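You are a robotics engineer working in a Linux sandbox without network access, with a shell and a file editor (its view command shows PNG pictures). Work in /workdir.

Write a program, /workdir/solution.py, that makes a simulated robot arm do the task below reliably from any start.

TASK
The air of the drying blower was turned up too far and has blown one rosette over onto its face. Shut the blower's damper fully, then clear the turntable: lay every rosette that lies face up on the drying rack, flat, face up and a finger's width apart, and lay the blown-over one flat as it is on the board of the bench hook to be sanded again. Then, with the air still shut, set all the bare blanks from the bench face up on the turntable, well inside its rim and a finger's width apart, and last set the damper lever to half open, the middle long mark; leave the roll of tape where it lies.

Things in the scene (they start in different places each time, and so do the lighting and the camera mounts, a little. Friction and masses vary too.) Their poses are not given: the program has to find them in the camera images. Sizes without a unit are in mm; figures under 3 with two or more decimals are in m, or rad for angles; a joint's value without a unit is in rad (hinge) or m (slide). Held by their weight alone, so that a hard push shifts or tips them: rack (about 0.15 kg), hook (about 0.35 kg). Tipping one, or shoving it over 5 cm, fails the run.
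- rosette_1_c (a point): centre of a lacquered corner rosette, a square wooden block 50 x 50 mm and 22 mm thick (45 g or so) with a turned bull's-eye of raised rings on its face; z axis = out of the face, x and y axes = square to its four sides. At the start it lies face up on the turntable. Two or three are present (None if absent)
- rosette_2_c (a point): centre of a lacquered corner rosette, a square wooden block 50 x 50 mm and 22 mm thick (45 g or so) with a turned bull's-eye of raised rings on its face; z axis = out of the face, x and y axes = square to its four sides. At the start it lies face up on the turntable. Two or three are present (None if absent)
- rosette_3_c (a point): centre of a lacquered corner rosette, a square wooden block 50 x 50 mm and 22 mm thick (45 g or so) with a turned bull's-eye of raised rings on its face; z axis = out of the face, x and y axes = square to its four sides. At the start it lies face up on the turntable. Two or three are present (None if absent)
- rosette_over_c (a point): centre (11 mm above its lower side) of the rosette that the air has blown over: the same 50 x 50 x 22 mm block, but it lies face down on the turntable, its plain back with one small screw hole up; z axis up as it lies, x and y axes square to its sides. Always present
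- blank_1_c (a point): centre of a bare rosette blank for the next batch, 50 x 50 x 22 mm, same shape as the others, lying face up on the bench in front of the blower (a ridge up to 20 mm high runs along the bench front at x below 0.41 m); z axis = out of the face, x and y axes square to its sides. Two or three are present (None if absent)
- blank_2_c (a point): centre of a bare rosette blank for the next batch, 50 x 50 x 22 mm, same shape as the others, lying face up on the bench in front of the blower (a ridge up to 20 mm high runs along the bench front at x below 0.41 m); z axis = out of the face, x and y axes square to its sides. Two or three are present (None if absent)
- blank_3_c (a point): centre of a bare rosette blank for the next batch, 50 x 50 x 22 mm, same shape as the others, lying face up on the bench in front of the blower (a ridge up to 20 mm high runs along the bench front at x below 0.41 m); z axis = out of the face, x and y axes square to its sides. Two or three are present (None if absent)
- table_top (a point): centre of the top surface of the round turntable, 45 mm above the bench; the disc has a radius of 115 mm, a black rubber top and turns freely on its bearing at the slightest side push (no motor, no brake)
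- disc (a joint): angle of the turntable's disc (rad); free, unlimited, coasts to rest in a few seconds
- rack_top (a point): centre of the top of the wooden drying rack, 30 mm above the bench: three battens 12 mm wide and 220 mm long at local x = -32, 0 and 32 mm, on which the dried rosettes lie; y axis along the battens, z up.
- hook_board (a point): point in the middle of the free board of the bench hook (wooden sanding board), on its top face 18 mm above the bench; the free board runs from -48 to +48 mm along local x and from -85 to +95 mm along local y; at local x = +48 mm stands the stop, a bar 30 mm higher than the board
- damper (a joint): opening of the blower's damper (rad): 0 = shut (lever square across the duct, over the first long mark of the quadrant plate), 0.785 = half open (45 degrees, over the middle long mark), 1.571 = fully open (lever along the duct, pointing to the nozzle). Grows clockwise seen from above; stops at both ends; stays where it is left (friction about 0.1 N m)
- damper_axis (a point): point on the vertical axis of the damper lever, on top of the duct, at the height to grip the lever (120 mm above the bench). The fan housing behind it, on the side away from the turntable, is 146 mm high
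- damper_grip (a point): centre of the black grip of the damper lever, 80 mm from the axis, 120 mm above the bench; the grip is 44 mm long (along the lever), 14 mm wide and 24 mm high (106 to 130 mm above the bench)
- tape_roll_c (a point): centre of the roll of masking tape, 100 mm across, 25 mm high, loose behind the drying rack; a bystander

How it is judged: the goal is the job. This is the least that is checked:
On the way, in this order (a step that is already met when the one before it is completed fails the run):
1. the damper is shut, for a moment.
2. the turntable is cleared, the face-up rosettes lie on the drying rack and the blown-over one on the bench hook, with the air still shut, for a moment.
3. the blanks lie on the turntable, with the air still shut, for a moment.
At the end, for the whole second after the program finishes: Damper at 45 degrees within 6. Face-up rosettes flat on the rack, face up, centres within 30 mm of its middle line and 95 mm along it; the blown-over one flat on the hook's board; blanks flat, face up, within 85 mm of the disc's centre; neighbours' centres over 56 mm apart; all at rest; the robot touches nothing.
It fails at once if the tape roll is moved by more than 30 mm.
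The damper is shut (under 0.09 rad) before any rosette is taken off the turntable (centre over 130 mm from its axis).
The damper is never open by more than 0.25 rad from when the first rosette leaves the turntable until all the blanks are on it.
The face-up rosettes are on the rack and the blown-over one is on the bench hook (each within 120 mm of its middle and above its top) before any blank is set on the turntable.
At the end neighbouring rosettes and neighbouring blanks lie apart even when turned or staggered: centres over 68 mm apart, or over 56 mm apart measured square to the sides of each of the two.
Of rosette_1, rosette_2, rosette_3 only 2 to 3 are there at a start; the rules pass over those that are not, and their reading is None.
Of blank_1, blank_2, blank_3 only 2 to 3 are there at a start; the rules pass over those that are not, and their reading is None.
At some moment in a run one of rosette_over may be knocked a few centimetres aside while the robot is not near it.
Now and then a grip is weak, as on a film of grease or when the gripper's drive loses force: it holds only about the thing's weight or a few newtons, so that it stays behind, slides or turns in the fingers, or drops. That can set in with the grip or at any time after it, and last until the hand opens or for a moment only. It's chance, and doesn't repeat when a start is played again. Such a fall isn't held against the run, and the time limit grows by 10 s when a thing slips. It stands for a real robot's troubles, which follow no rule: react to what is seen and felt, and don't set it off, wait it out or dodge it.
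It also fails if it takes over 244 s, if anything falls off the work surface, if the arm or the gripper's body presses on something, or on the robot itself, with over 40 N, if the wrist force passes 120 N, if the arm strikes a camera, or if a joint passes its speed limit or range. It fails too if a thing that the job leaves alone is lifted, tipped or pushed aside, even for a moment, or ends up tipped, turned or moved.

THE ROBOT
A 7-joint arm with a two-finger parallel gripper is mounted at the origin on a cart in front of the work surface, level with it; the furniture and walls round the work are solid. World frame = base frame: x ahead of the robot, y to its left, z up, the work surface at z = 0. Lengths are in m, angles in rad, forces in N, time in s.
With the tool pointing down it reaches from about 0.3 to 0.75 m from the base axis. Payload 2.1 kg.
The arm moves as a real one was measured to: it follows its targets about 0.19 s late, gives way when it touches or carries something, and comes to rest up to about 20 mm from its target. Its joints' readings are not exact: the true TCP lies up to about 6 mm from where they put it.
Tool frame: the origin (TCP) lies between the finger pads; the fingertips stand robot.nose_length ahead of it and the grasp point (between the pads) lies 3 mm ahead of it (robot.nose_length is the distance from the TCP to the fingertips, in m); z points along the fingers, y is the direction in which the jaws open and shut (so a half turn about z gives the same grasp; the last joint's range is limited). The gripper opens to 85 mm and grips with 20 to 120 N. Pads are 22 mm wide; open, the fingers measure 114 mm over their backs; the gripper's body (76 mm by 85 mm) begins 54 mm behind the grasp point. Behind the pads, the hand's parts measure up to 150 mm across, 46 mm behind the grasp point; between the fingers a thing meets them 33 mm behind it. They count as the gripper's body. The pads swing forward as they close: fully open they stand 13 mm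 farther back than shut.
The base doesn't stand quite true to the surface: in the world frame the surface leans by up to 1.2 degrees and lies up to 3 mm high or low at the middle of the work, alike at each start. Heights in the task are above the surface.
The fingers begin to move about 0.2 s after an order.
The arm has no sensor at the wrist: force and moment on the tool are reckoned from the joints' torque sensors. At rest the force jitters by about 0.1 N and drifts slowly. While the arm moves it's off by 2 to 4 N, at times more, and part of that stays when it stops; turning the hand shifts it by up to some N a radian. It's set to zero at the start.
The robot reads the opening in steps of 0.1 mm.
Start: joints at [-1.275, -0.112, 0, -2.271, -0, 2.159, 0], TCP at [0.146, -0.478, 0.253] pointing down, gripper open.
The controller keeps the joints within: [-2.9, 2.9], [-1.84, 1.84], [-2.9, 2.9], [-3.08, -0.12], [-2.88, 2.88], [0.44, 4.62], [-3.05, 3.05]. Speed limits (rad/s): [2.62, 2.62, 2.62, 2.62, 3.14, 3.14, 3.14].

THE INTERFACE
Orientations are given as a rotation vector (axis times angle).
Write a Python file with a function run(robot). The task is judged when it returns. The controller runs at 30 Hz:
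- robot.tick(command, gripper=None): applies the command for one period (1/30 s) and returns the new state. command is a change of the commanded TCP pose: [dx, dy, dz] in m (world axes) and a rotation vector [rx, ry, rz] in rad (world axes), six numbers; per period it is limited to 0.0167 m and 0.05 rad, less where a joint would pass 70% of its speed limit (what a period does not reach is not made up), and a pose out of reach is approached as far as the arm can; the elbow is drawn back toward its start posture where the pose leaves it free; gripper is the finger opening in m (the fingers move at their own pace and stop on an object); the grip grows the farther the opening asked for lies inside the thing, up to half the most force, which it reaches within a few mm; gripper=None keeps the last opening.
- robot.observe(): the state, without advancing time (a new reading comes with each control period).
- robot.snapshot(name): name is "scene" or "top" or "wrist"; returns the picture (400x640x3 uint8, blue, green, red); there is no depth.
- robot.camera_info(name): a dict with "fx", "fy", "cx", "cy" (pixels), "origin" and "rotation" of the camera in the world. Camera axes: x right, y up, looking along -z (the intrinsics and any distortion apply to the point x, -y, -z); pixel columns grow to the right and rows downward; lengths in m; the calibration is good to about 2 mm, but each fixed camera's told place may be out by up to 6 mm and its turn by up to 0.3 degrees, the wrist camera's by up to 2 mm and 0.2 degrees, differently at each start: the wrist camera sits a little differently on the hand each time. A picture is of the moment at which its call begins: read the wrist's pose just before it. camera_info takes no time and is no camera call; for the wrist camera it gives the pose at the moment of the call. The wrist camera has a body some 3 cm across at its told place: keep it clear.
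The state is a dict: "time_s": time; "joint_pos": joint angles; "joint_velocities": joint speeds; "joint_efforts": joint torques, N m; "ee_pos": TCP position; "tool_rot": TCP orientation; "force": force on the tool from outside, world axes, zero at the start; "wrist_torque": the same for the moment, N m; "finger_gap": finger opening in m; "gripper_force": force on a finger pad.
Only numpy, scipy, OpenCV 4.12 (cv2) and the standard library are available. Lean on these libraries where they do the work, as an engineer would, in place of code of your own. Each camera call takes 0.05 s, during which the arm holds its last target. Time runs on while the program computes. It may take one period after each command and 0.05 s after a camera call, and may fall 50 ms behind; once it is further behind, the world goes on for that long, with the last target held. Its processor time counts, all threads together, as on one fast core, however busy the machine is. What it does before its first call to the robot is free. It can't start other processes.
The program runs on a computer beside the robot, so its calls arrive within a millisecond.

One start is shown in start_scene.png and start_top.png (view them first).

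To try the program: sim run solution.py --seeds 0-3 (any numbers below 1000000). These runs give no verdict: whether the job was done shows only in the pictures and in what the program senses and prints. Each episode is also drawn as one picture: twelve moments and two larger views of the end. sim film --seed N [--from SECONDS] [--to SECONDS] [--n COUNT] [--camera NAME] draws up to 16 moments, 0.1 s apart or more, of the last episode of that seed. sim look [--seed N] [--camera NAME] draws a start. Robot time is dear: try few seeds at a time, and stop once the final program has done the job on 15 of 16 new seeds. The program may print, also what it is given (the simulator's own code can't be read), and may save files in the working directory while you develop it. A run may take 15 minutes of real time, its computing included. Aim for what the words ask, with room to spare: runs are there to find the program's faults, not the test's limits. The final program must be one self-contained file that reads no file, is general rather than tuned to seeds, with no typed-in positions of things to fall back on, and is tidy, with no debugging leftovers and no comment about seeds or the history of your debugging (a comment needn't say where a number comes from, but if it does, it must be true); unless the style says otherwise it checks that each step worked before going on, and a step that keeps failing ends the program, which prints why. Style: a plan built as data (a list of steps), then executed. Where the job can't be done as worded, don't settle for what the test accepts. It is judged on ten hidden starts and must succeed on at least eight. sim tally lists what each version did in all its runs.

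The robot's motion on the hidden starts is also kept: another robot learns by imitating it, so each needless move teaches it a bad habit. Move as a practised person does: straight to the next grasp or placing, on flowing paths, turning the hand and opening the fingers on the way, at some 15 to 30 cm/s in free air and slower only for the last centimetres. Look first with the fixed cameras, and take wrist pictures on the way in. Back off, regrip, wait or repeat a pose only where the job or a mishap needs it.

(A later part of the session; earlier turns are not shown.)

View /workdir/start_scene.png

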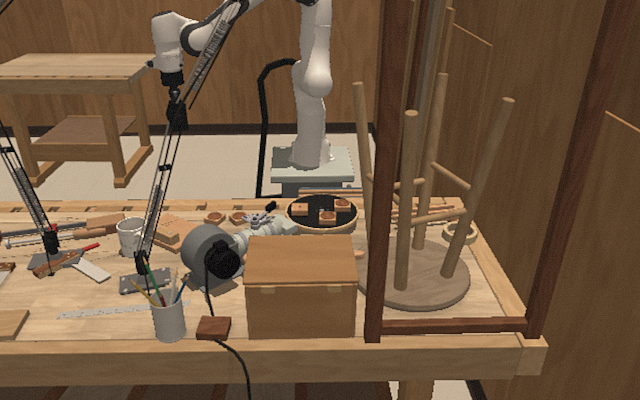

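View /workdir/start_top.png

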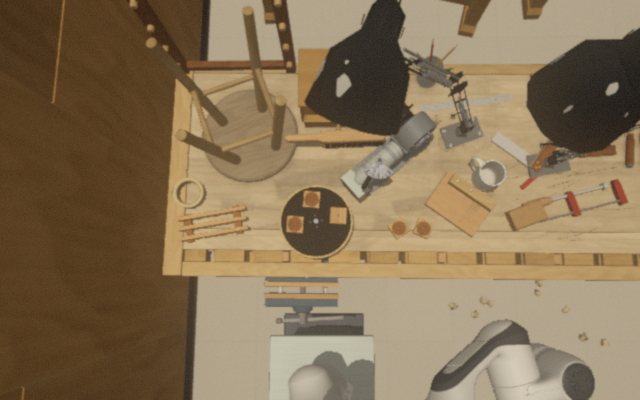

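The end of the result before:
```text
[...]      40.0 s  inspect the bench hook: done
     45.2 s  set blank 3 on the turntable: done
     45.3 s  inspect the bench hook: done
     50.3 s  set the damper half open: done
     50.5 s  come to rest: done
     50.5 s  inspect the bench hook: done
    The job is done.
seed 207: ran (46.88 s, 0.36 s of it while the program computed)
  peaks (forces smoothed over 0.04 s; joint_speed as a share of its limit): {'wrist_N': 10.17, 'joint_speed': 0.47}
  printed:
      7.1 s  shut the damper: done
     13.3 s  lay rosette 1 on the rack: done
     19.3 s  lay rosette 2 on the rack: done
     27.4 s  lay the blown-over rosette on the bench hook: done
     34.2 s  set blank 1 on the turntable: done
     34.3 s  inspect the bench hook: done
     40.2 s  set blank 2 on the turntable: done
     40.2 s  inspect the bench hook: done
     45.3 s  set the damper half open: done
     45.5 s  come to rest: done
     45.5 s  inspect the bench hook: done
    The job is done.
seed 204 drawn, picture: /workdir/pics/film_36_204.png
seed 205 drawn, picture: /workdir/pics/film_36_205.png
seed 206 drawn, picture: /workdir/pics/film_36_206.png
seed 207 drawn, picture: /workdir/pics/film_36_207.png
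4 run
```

```bash
cd /workdir && cat > ends.py <<'E'
import sys,glob,cv2,numpy as np
ims=[]
for s in sys.argv[1:]:
    f=max(glob.glob(f'pics/film_*_{s}.png'),key=lambda p:int(p.split('_')[1]))
    im=cv2.imread(f)[675:]
    top=cv2.resize(im[150:350,700:1150],None,fx=2,fy=2,interpolation=cv2.INTER_CUBIC)
    w=cv2.resize(im[:,:600],(533,400))
    r=np.hstack([w,top]); cv2.putText(r,s,(540,25),0,0.8,(0,0,255),2); ims.append(r)
cv2.imwrite('m.png',np.vstack(ims))
E
python3 ends.py 204 205 206 207; cp m.png m2.png;  python3 ends.py 200 201 203
```

View /workdir/m2.png

View /workdir/m.png

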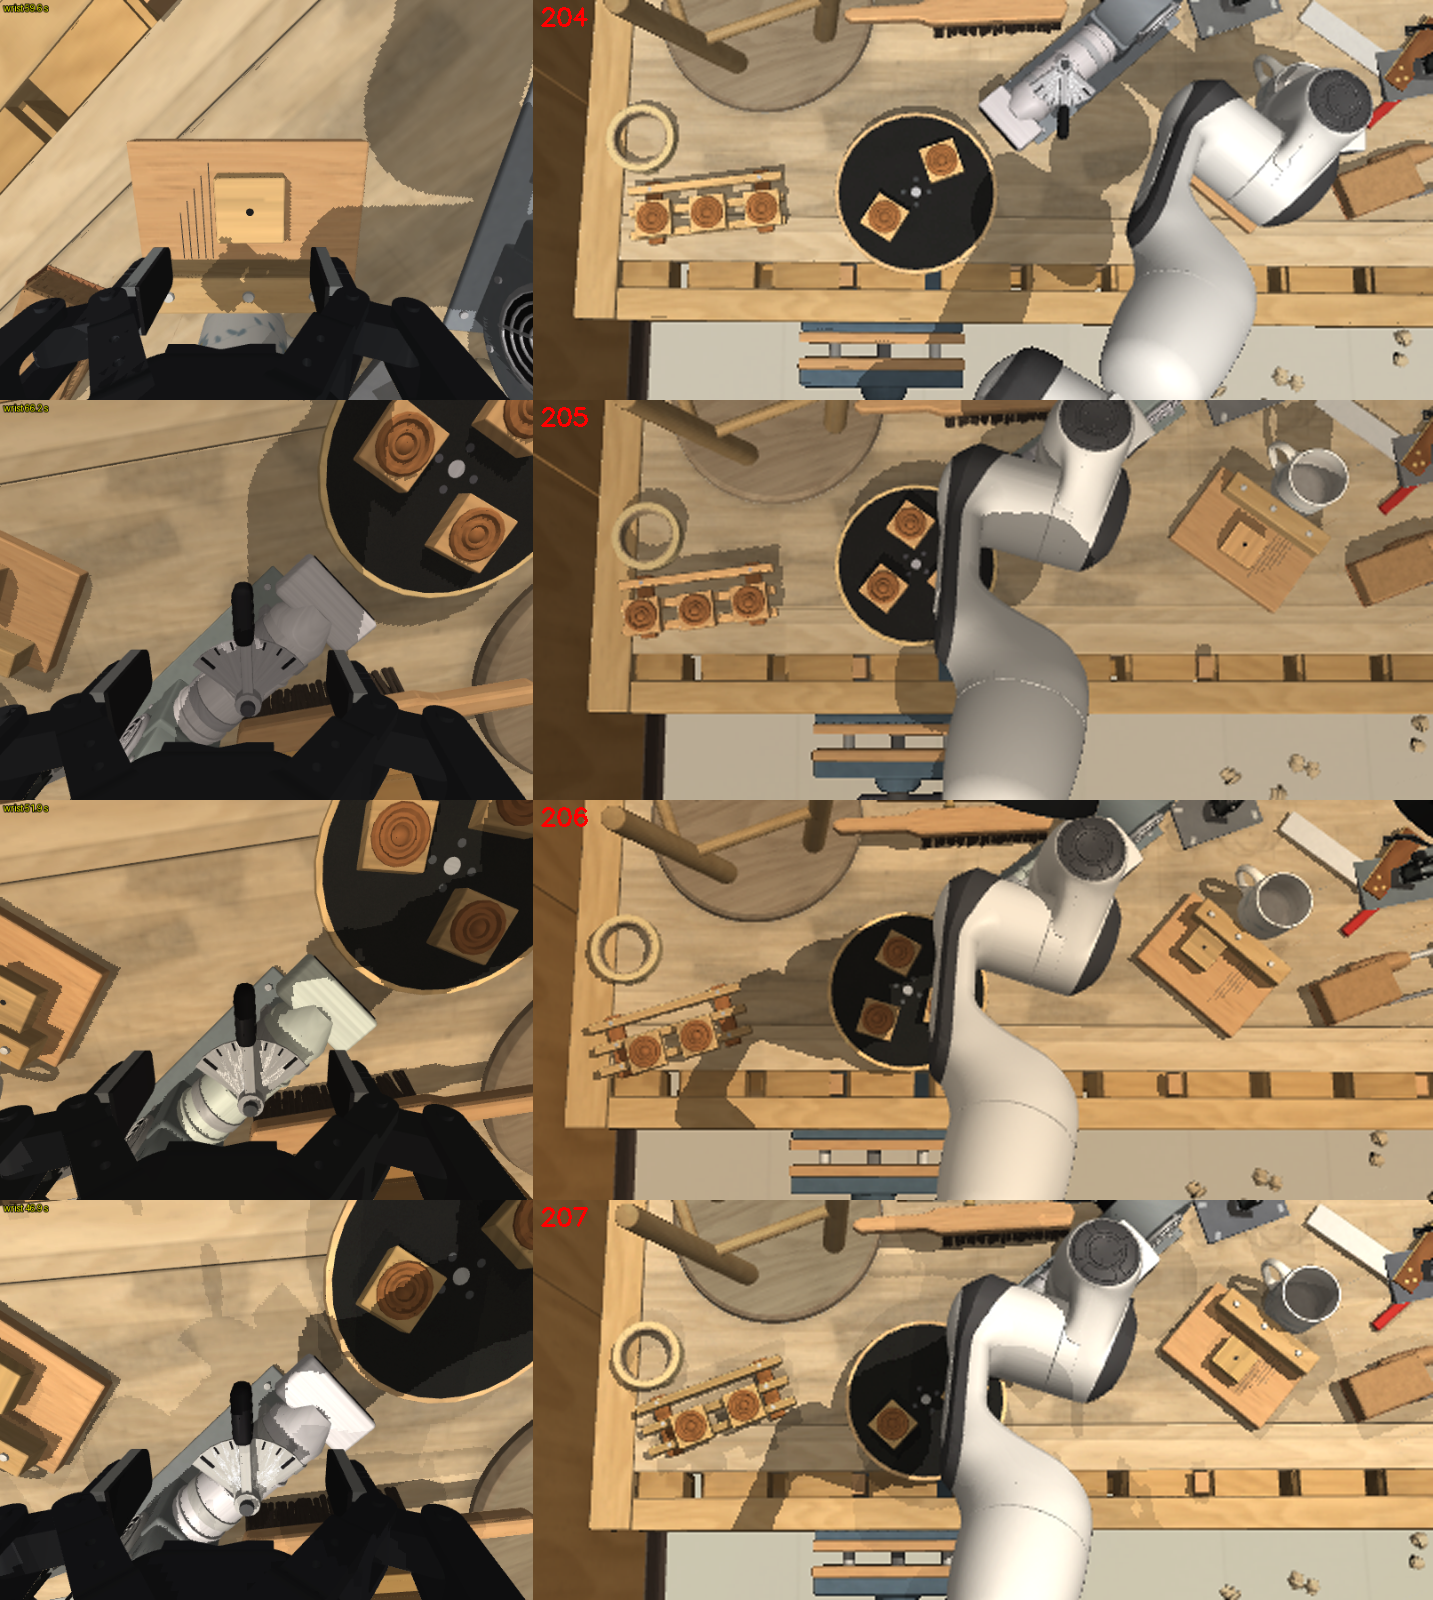

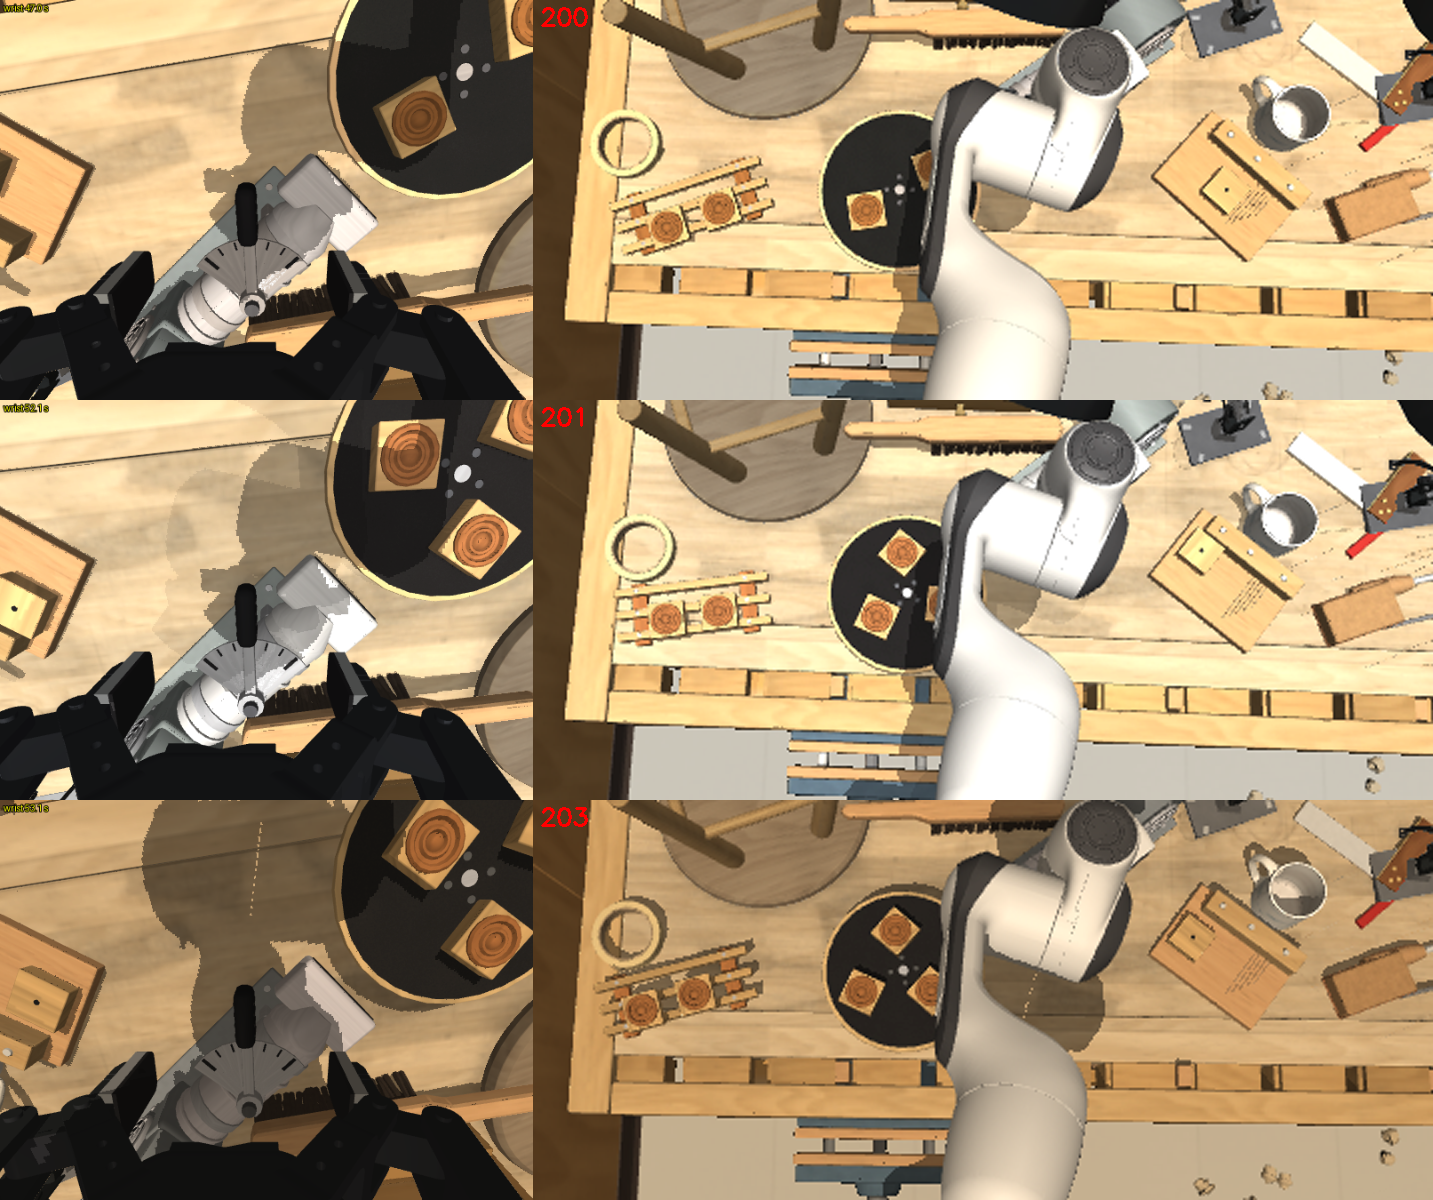

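```bash
cd /workdir && sim run solution.py --seeds 208-211 | grep -v "inspect\|come to rest"; python3 ends.py 208 209 210 211
```

View /workdir/m.png

```text
seed 208: ran (73.39 s, 0.29 s of it while the program computed)
  peaks (forces smoothed over 0.04 s; joint_speed as a share of its limit): {'wrist_N': 11.34, 'joint_speed': 0.5}
  printed:
      6.8 s  shut the damper: done
     13.4 s  lay rosette 1 on the rack: done
     20.3 s  lay rosette 2 on the rack: done
     26.9 s  lay rosette 3 on the rack: done
     34.3 s  lay the blown-over rosette on the bench hook: done
     42.7 s  set blank 1 on the turntable: an earlier step has come undone
     48.1 s  lay the blown-over rosette on the bench hook: done
     54.7 s  set blank 1 on the turntable: done
     60.7 s  set blank 2 on the turntable: done
     66.6 s  set blank 3 on the turntable: done
     71.8 s  set the damper half open: done
    The job is done.
seed 209: ran (52.72 s, 0.23 s of it while the program computed)
  peaks (forces smoothed over 0.04 s; joint_speed as a share of its limit): {'wrist_N': 10.33, 'joint_speed': 0.47}
  printed:
      6.5 s  shut the damper: done
     13.3 s  lay rosette 1 on the rack: done
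     20.0 s  lay rosette 2 on the rack: done
     26.3 s  lay rosette 3 on the rack: done
     33.9 s  lay the blown-over rosette on the bench hook: done
     40.3 s  set blank 1 on the turntable: done
     46.0 s  set blank 2 on the turntable: done
     51.1 s  set the damper half open: done
    The job is done.
seed 210: ran (59.98 s, 0.32 s of it while the program computed)
  peaks (forces smoothed over 0.04 s; joint_speed as a share of its limit): {'wrist_N': 9.03, 'joint_speed': 0.5}
  printed:
      7.2 s  shut the damper: done
     13.7 s  lay rosette 1 on the rack: done
     20.4 s  lay rosette 2 on the rack: done
     27.5 s  lay rosette 3 on the rack: done
     35.1 s  lay the blown-over rosette on the bench hook: done
     41.6 s  set blank 1 on the turntable: done
     47.7 s  set blank 2 on the turntable: done
     53.2 s  set blank 3 on the turntable: done
     58.4 s  set the damper half open: done
    The job is done.
seed 211: ran (55.5 s, 0.2 s of it while the program computed)
  peaks (forces smoothed over 0.04 s; joint_speed as a share of its limit): {'wrist_N': 11.48, 'joint_speed': 0.5}
  printed:
      6.5 s  shut the damper: done
     13.2 s  lay rosette 1 on the rack: done
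     19.8 s  lay rosette 2 on the rack: done
     26.3 s  lay rosette 3 on the rack: done
     33.8 s  lay the blown-over rosette on the bench hook: done
     40.4 s  set blank 1 on the turntable: done
     43.8 s  set blank 2 on the turntable: the block slipped from the fingers
     49.1 s  set blank 2 on the turntable: done
     53.9 s  set the damper half open: done
    The job is done.
seed 208 drawn, picture: /workdir/pics/film_40_208.png
seed 209 drawn, picture: /workdir/pics/film_40_209.png
seed 210 drawn, picture: /workdir/pics/film_40_210.png
seed 211 drawn, picture: /workdir/pics/film_40_211.png
4 run
```

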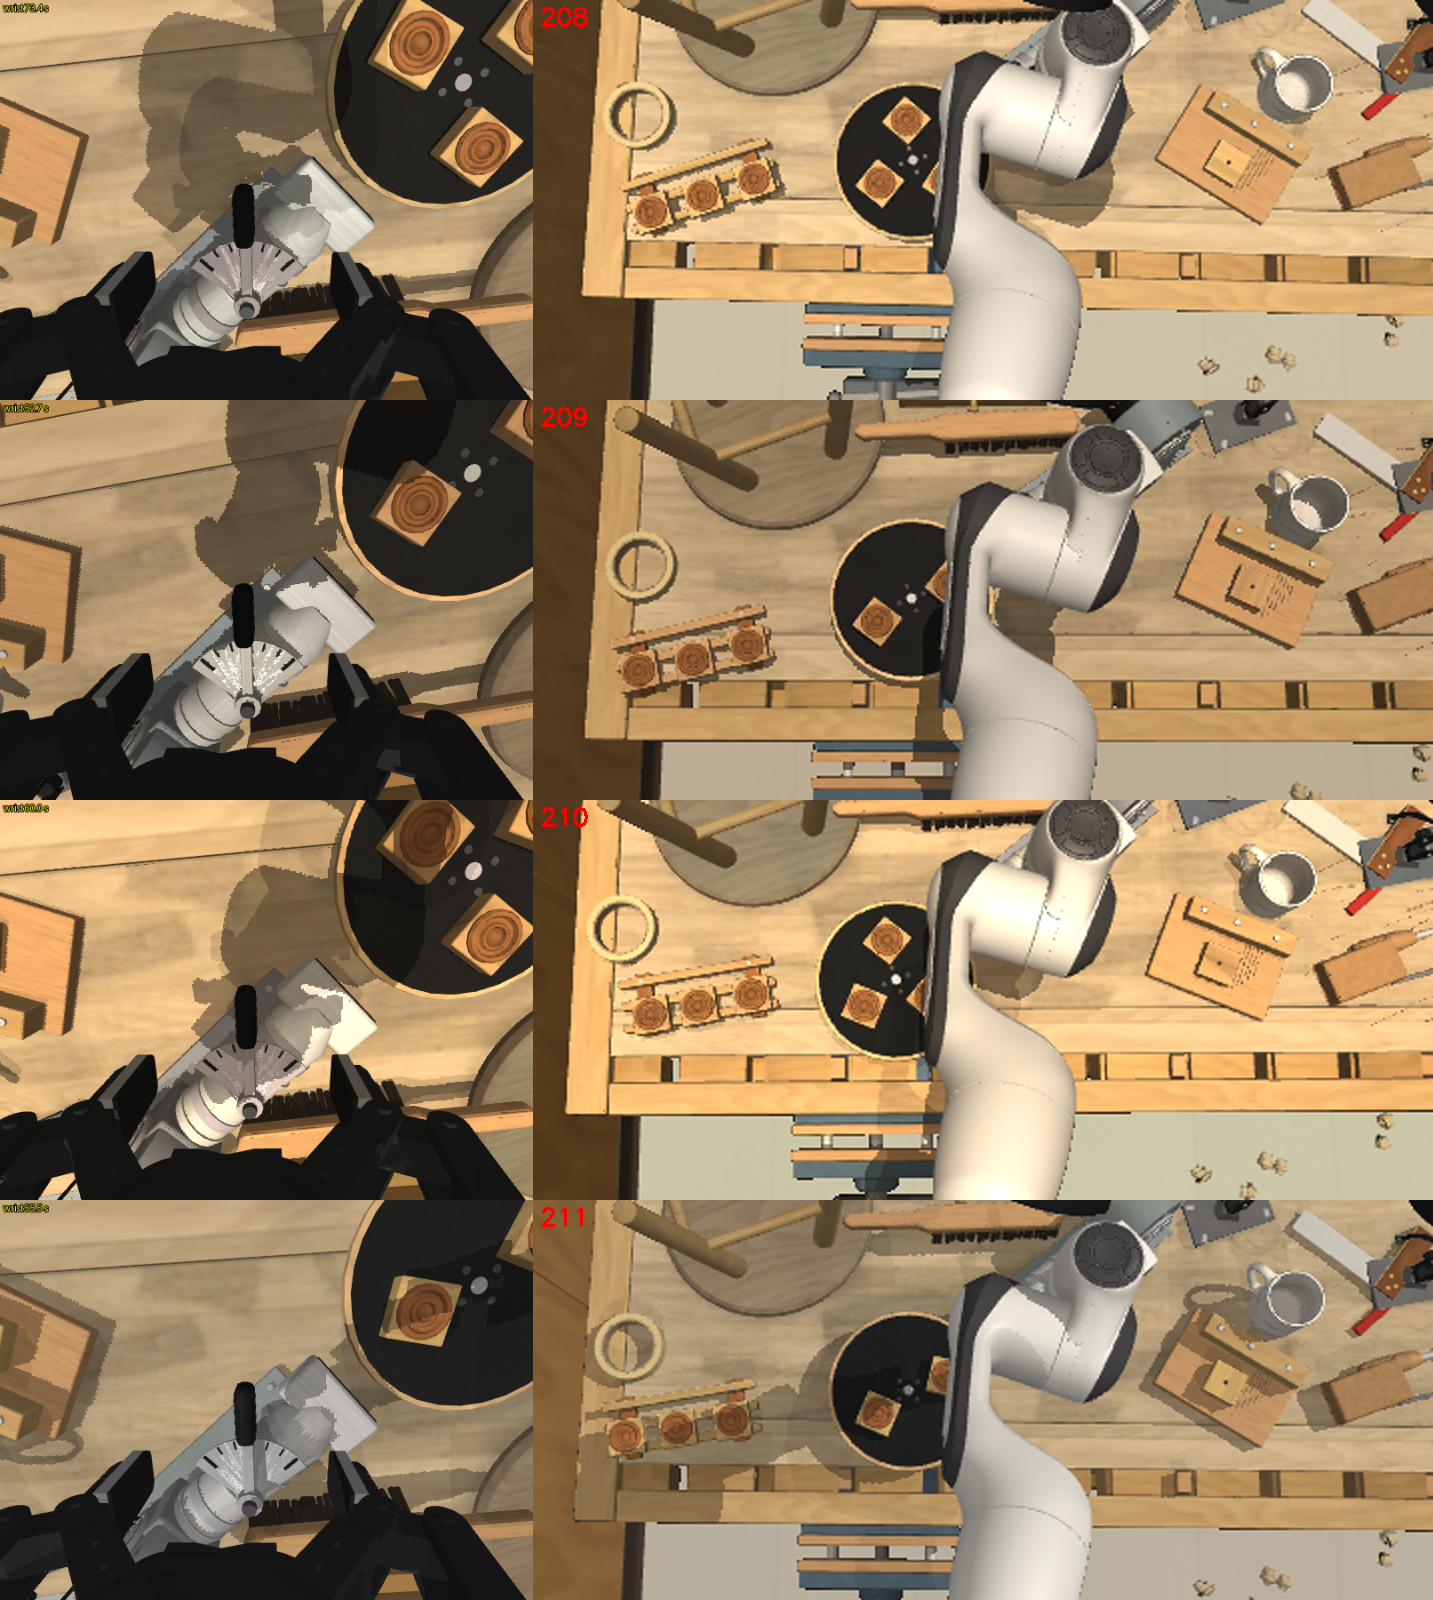

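```bash
cd /workdir && sim run solution.py --seeds 212-215 | grep -v "inspect\|come to rest"; python3 ends.py 212 213 214 215
```

View /workdir/m.png

```text
seed 212: ran (52.98 s, 0.37 s of it while the program computed)
  peaks (forces smoothed over 0.04 s; joint_speed as a share of its limit): {'wrist_N': 11.49, 'joint_speed': 0.53}
  printed:
      6.7 s  shut the damper: done
     13.4 s  lay rosette 1 on the rack: done
     20.4 s  lay rosette 2 on the rack: done
     27.9 s  lay the blown-over rosette on the bench hook: done
     34.2 s  set blank 1 on the turntable: done
     41.0 s  set blank 2 on the turntable: done
     46.4 s  set blank 3 on the turntable: done
     51.4 s  set the damper half open: done
    The job is done.
seed 213: ran (59.2 s, 0.2 s of it while the program computed)
  peaks (forces smoothed over 0.04 s; joint_speed as a share of its limit): {'wrist_N': 11.31, 'joint_speed': 0.46}
  printed:
      6.5 s  shut the damper: done
     12.8 s  lay rosette 1 on the rack: done
     19.5 s  lay rosette 2 on the rack: done
     26.3 s  lay rosette 3 on the rack: done
     33.8 s  lay the blown-over rosette on the bench hook: done
     40.3 s  set blank 1 on the turntable: done
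     46.9 s  set blank 2 on the turntable: done
     52.4 s  set blank 3 on the turntable: done
     57.6 s  set the damper half open: done
    The job is done.
seed 214: ran (44.3 s, 0.33 s of it while the program computed)
  peaks (forces smoothed over 0.04 s; joint_speed as a share of its limit): {'wrist_N': 9.23, 'joint_speed': 0.42}
  printed:
      6.8 s  shut the damper: done
     13.6 s  lay rosette 1 on the rack: done
     21.4 s  lay rosette 2 on the rack: done
     28.0 s  lay rosette 3 on the rack: done
     29.6 s  lay the blown-over rosette on the bench hook: the block is not where it was
     31.9 s  lay the blown-over rosette on the bench hook: the block is nowhere to be seen lying the right way up
     34.5 s  lay the blown-over rosette on the bench hook: the block is nowhere to be seen lying the right way up
     37.1 s  lay the blown-over rosette on the bench hook: the block is nowhere to be seen lying the right way up
     39.8 s  lay the blown-over rosette on the bench hook: the block is nowhere to be seen lying the right way up
     42.5 s  lay the blown-over rosette on the bench hook: the block is nowhere to be seen lying the right way up
    Stopped: could not lay the blown-over rosette on the bench hook in 6 tries.
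seed 215: ran (53.63 s, 0.23 s of it while the program computed)
  peaks (forces smoothed over 0.04 s; joint_speed as a share of its limit): {'wrist_N': 11.46, 'joint_speed': 0.53}
  printed:
      7.1 s  shut the damper: done
     13.6 s  lay rosette 1 on the rack: done
     20.1 s  lay rosette 2 on the rack: done
     26.9 s  lay the blown-over rosette on the bench hook: done
     34.3 s  set blank 1 on the turntable: done
     40.2 s  set blank 2 on the turntable: done
     46.7 s  set blank 3 on the turntable: done
     52.0 s  set the damper half open: done
    The job is done.
seed 212 drawn, picture: /workdir/pics/film_44_212.png
seed 213 drawn, picture: /workdir/pics/film_44_213.png
seed 214 drawn, picture: /workdir/pics/film_44_214.png
seed 215 drawn, picture: /workdir/pics/film_44_215.png
4 run
```

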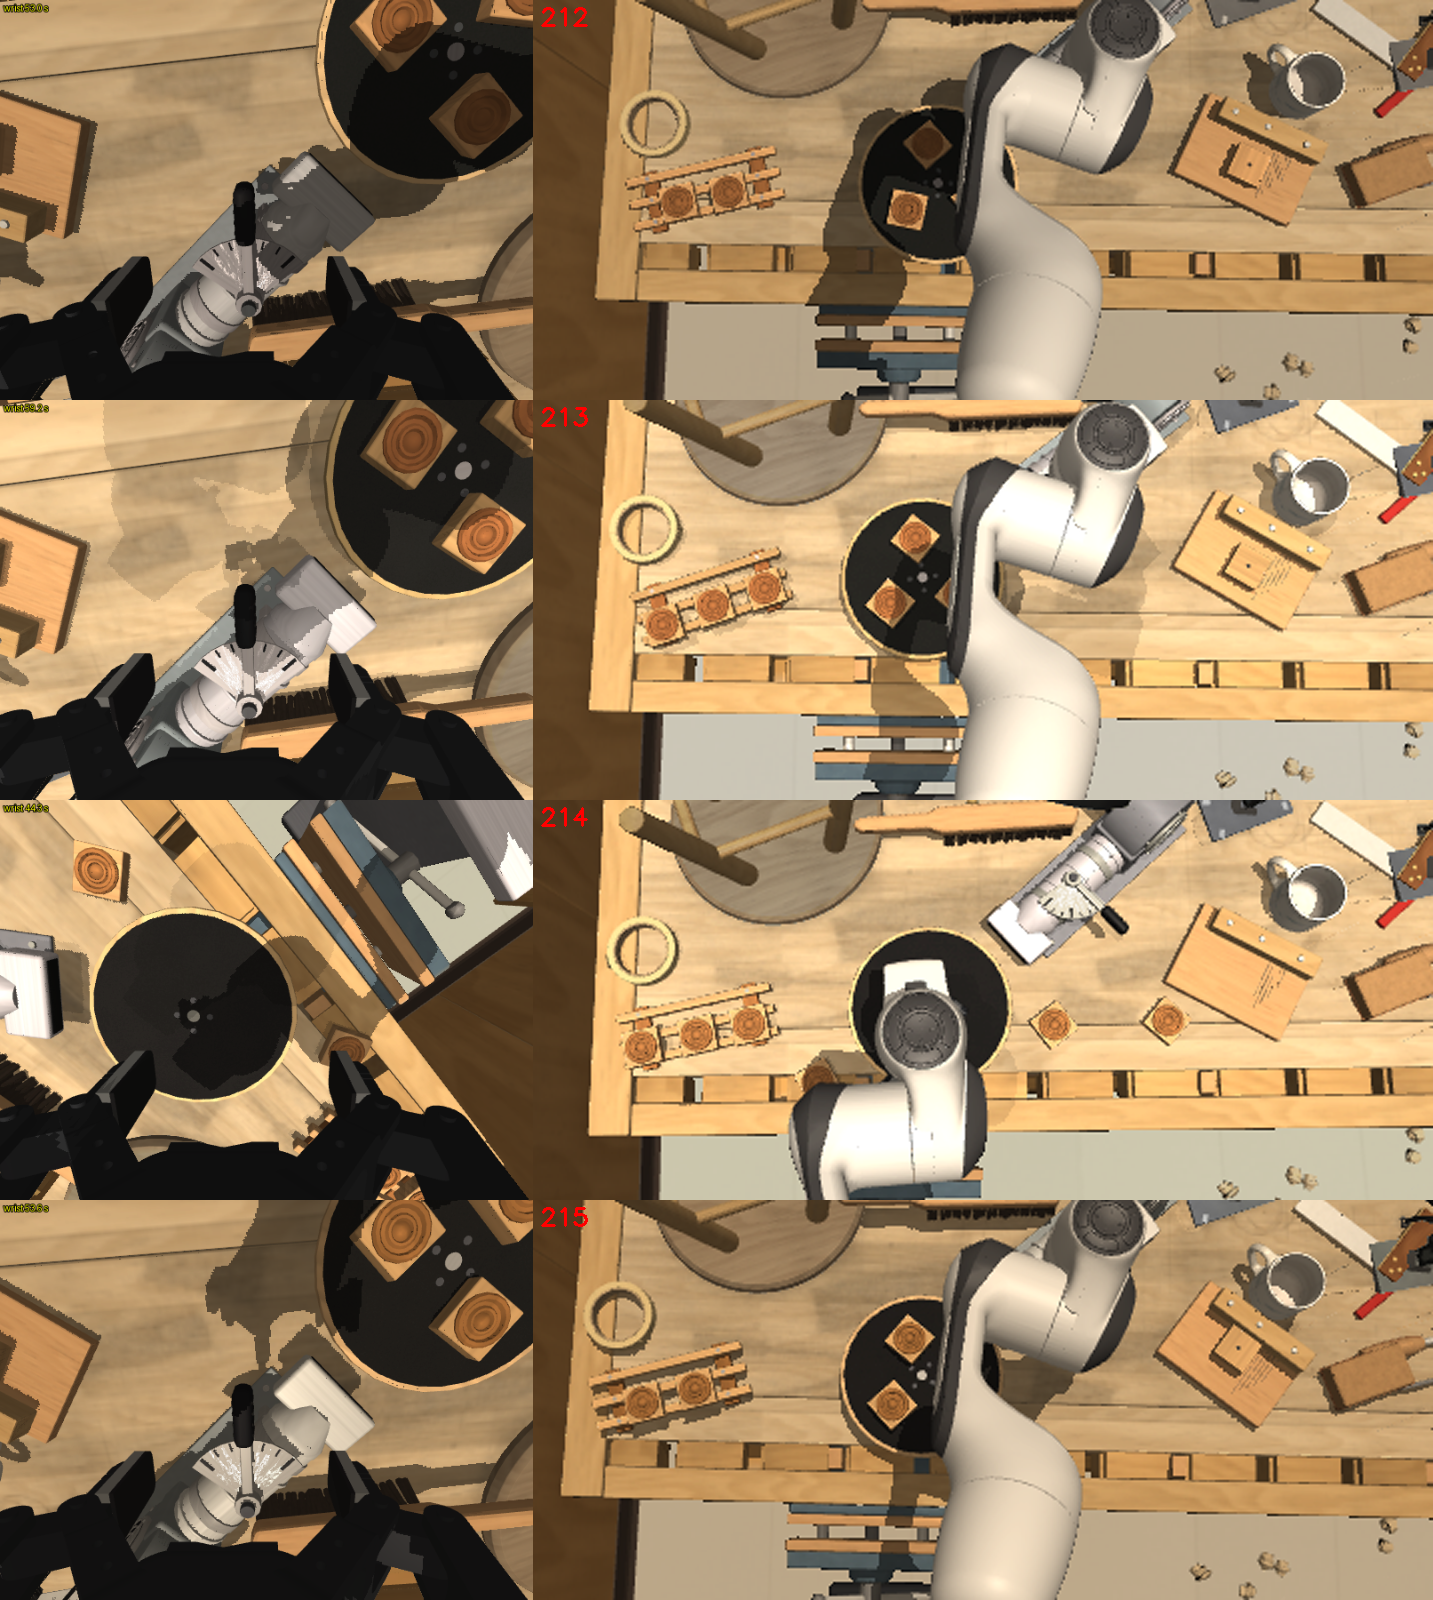

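```bash
cd /workdir && sim film --seed 214 --from 0 --to 30 --n 16 --camera top
```

```text
picture: /workdir/pics/part_2_214.png
```

View /workdir/pics/part_2_214.png

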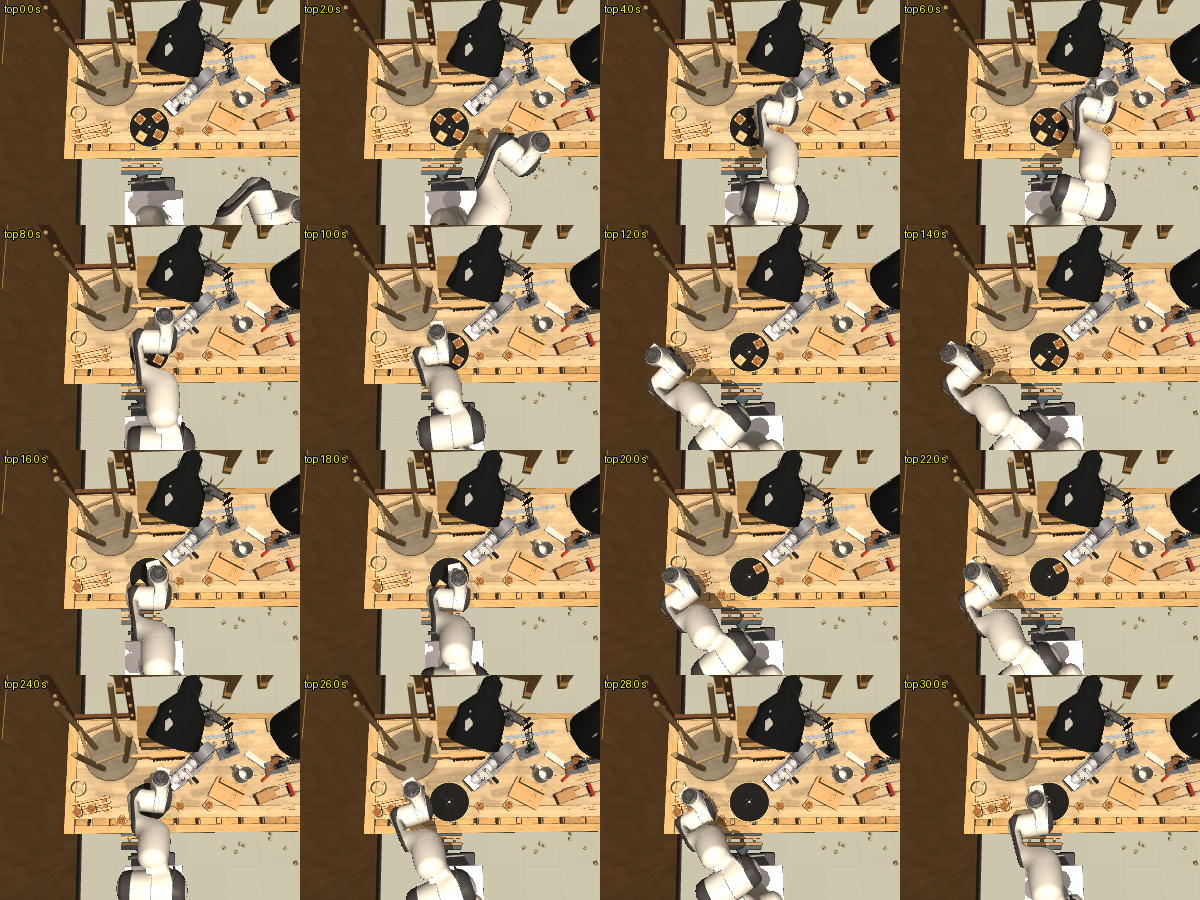

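```bash
cd /workdir && sim film --seed 214 --from 17.2 --to 20.2 --n 16 --camera wrist; sim film --seed 214 --from 17.2 --to 20.2 --n 16 --camera scene
```

View /workdir/pics/part_3_214.png

View /workdir/pics/part_4_214.png

```text
picture: /workdir/pics/part_3_214.png
picture: /workdir/pics/part_4_214.png
```

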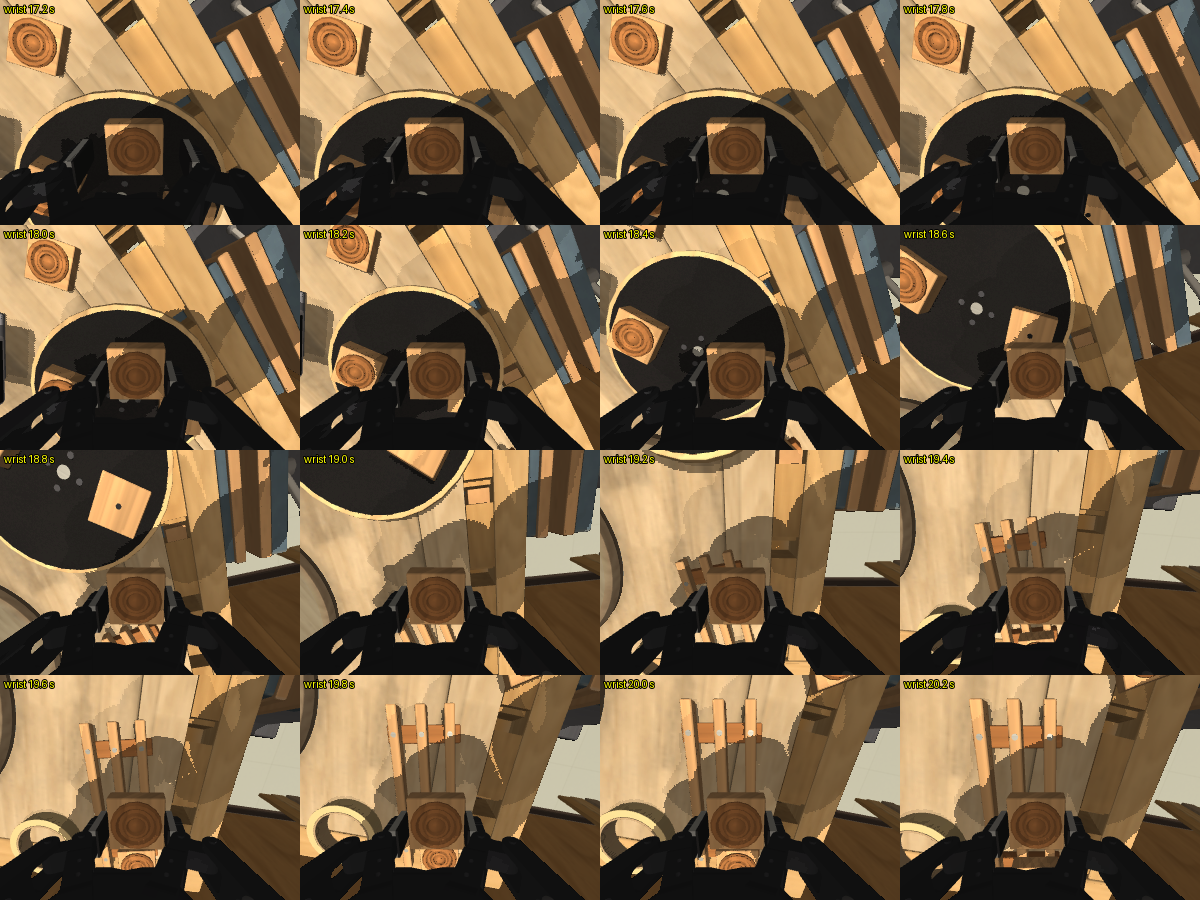

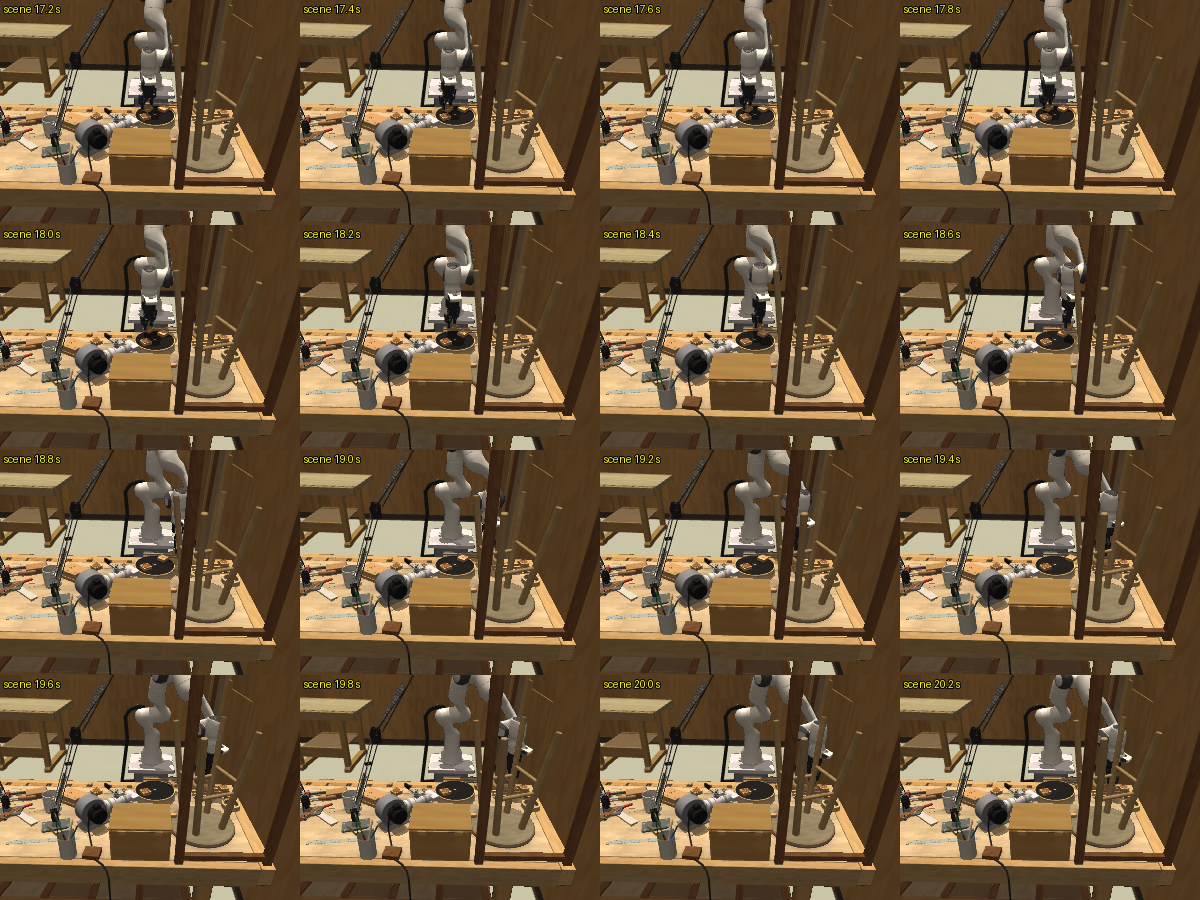

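```bash
cd /workdir && sim run solution.py --seeds 216-219 | grep -v "inspect\|come to rest"; python3 ends.py 216 217 218 219
```

View /workdir/m.png

```text
seed 216: ran (53.12 s, 0.32 s of it while the program computed)
  peaks (forces smoothed over 0.04 s; joint_speed as a share of its limit): {'wrist_N': 10.22, 'joint_speed': 0.47}
  printed:
      7.3 s  shut the damper: done
     13.7 s  lay rosette 1 on the rack: done
     20.9 s  lay rosette 2 on the rack: done
     28.0 s  lay the blown-over rosette on the bench hook: done
     34.7 s  set blank 1 on the turntable: done
     41.1 s  set blank 2 on the turntable: done
     46.6 s  set blank 3 on the turntable: done
     51.5 s  set the damper half open: done
    The job is done.
seed 217: ran (54.8 s, 0.37 s of it while the program computed)
  peaks (forces smoothed over 0.04 s; joint_speed as a share of its limit): {'wrist_N': 10.53, 'joint_speed': 0.47}
  printed:
      7.5 s  shut the damper: done
     14.2 s  lay rosette 1 on the rack: done
     21.1 s  lay rosette 2 on the rack: done
     29.0 s  lay the blown-over rosette on the bench hook: done
     35.7 s  set blank 1 on the turntable: done
     41.8 s  lay the blown-over rosette on the bench hook: done
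     48.0 s  set blank 2 on the turntable: done
     53.2 s  set the damper half open: done
    The job is done.
seed 218: ran (53.15 s, 0.33 s of it while the program computed)
  peaks (forces smoothed over 0.04 s; joint_speed as a share of its limit): {'wrist_N': 11.76, 'joint_speed': 0.47}
  printed:
      7.1 s  shut the damper: done
     13.5 s  lay rosette 1 on the rack: done
     20.0 s  lay rosette 2 on the rack: done
     26.6 s  lay the blown-over rosette on the bench hook: done
     33.4 s  set blank 1 on the turntable: done
     39.8 s  set blank 2 on the turntable: done
     45.3 s  set blank 3 on the turntable: done
     50.1 s  set the damper half open: done
     51.3 s  lay the blown-over rosette on the bench hook: done
    The job is done.
seed 219: ran (58.68 s, 0.32 s of it while the program computed)
  peaks (forces smoothed over 0.04 s; joint_speed as a share of its limit): {'wrist_N': 10.68, 'joint_speed': 0.5}
  printed:
      6.7 s  shut the damper: done
     13.1 s  lay rosette 1 on the rack: done
     19.8 s  lay rosette 2 on the rack: done
     26.0 s  lay rosette 3 on the rack: done
     33.4 s  lay the blown-over rosette on the bench hook: done
     40.4 s  set blank 1 on the turntable: done
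     46.6 s  set blank 2 on the turntable: done
     51.9 s  set blank 3 on the turntable: done
     57.1 s  set the damper half open: done
    The job is done.
seed 216 drawn, picture: /workdir/pics/film_48_216.png
seed 217 drawn, picture: /workdir/pics/film_48_217.png
seed 218 drawn, picture: /workdir/pics/film_48_218.png
seed 219 drawn, picture: /workdir/pics/film_48_219.png
4 run
```

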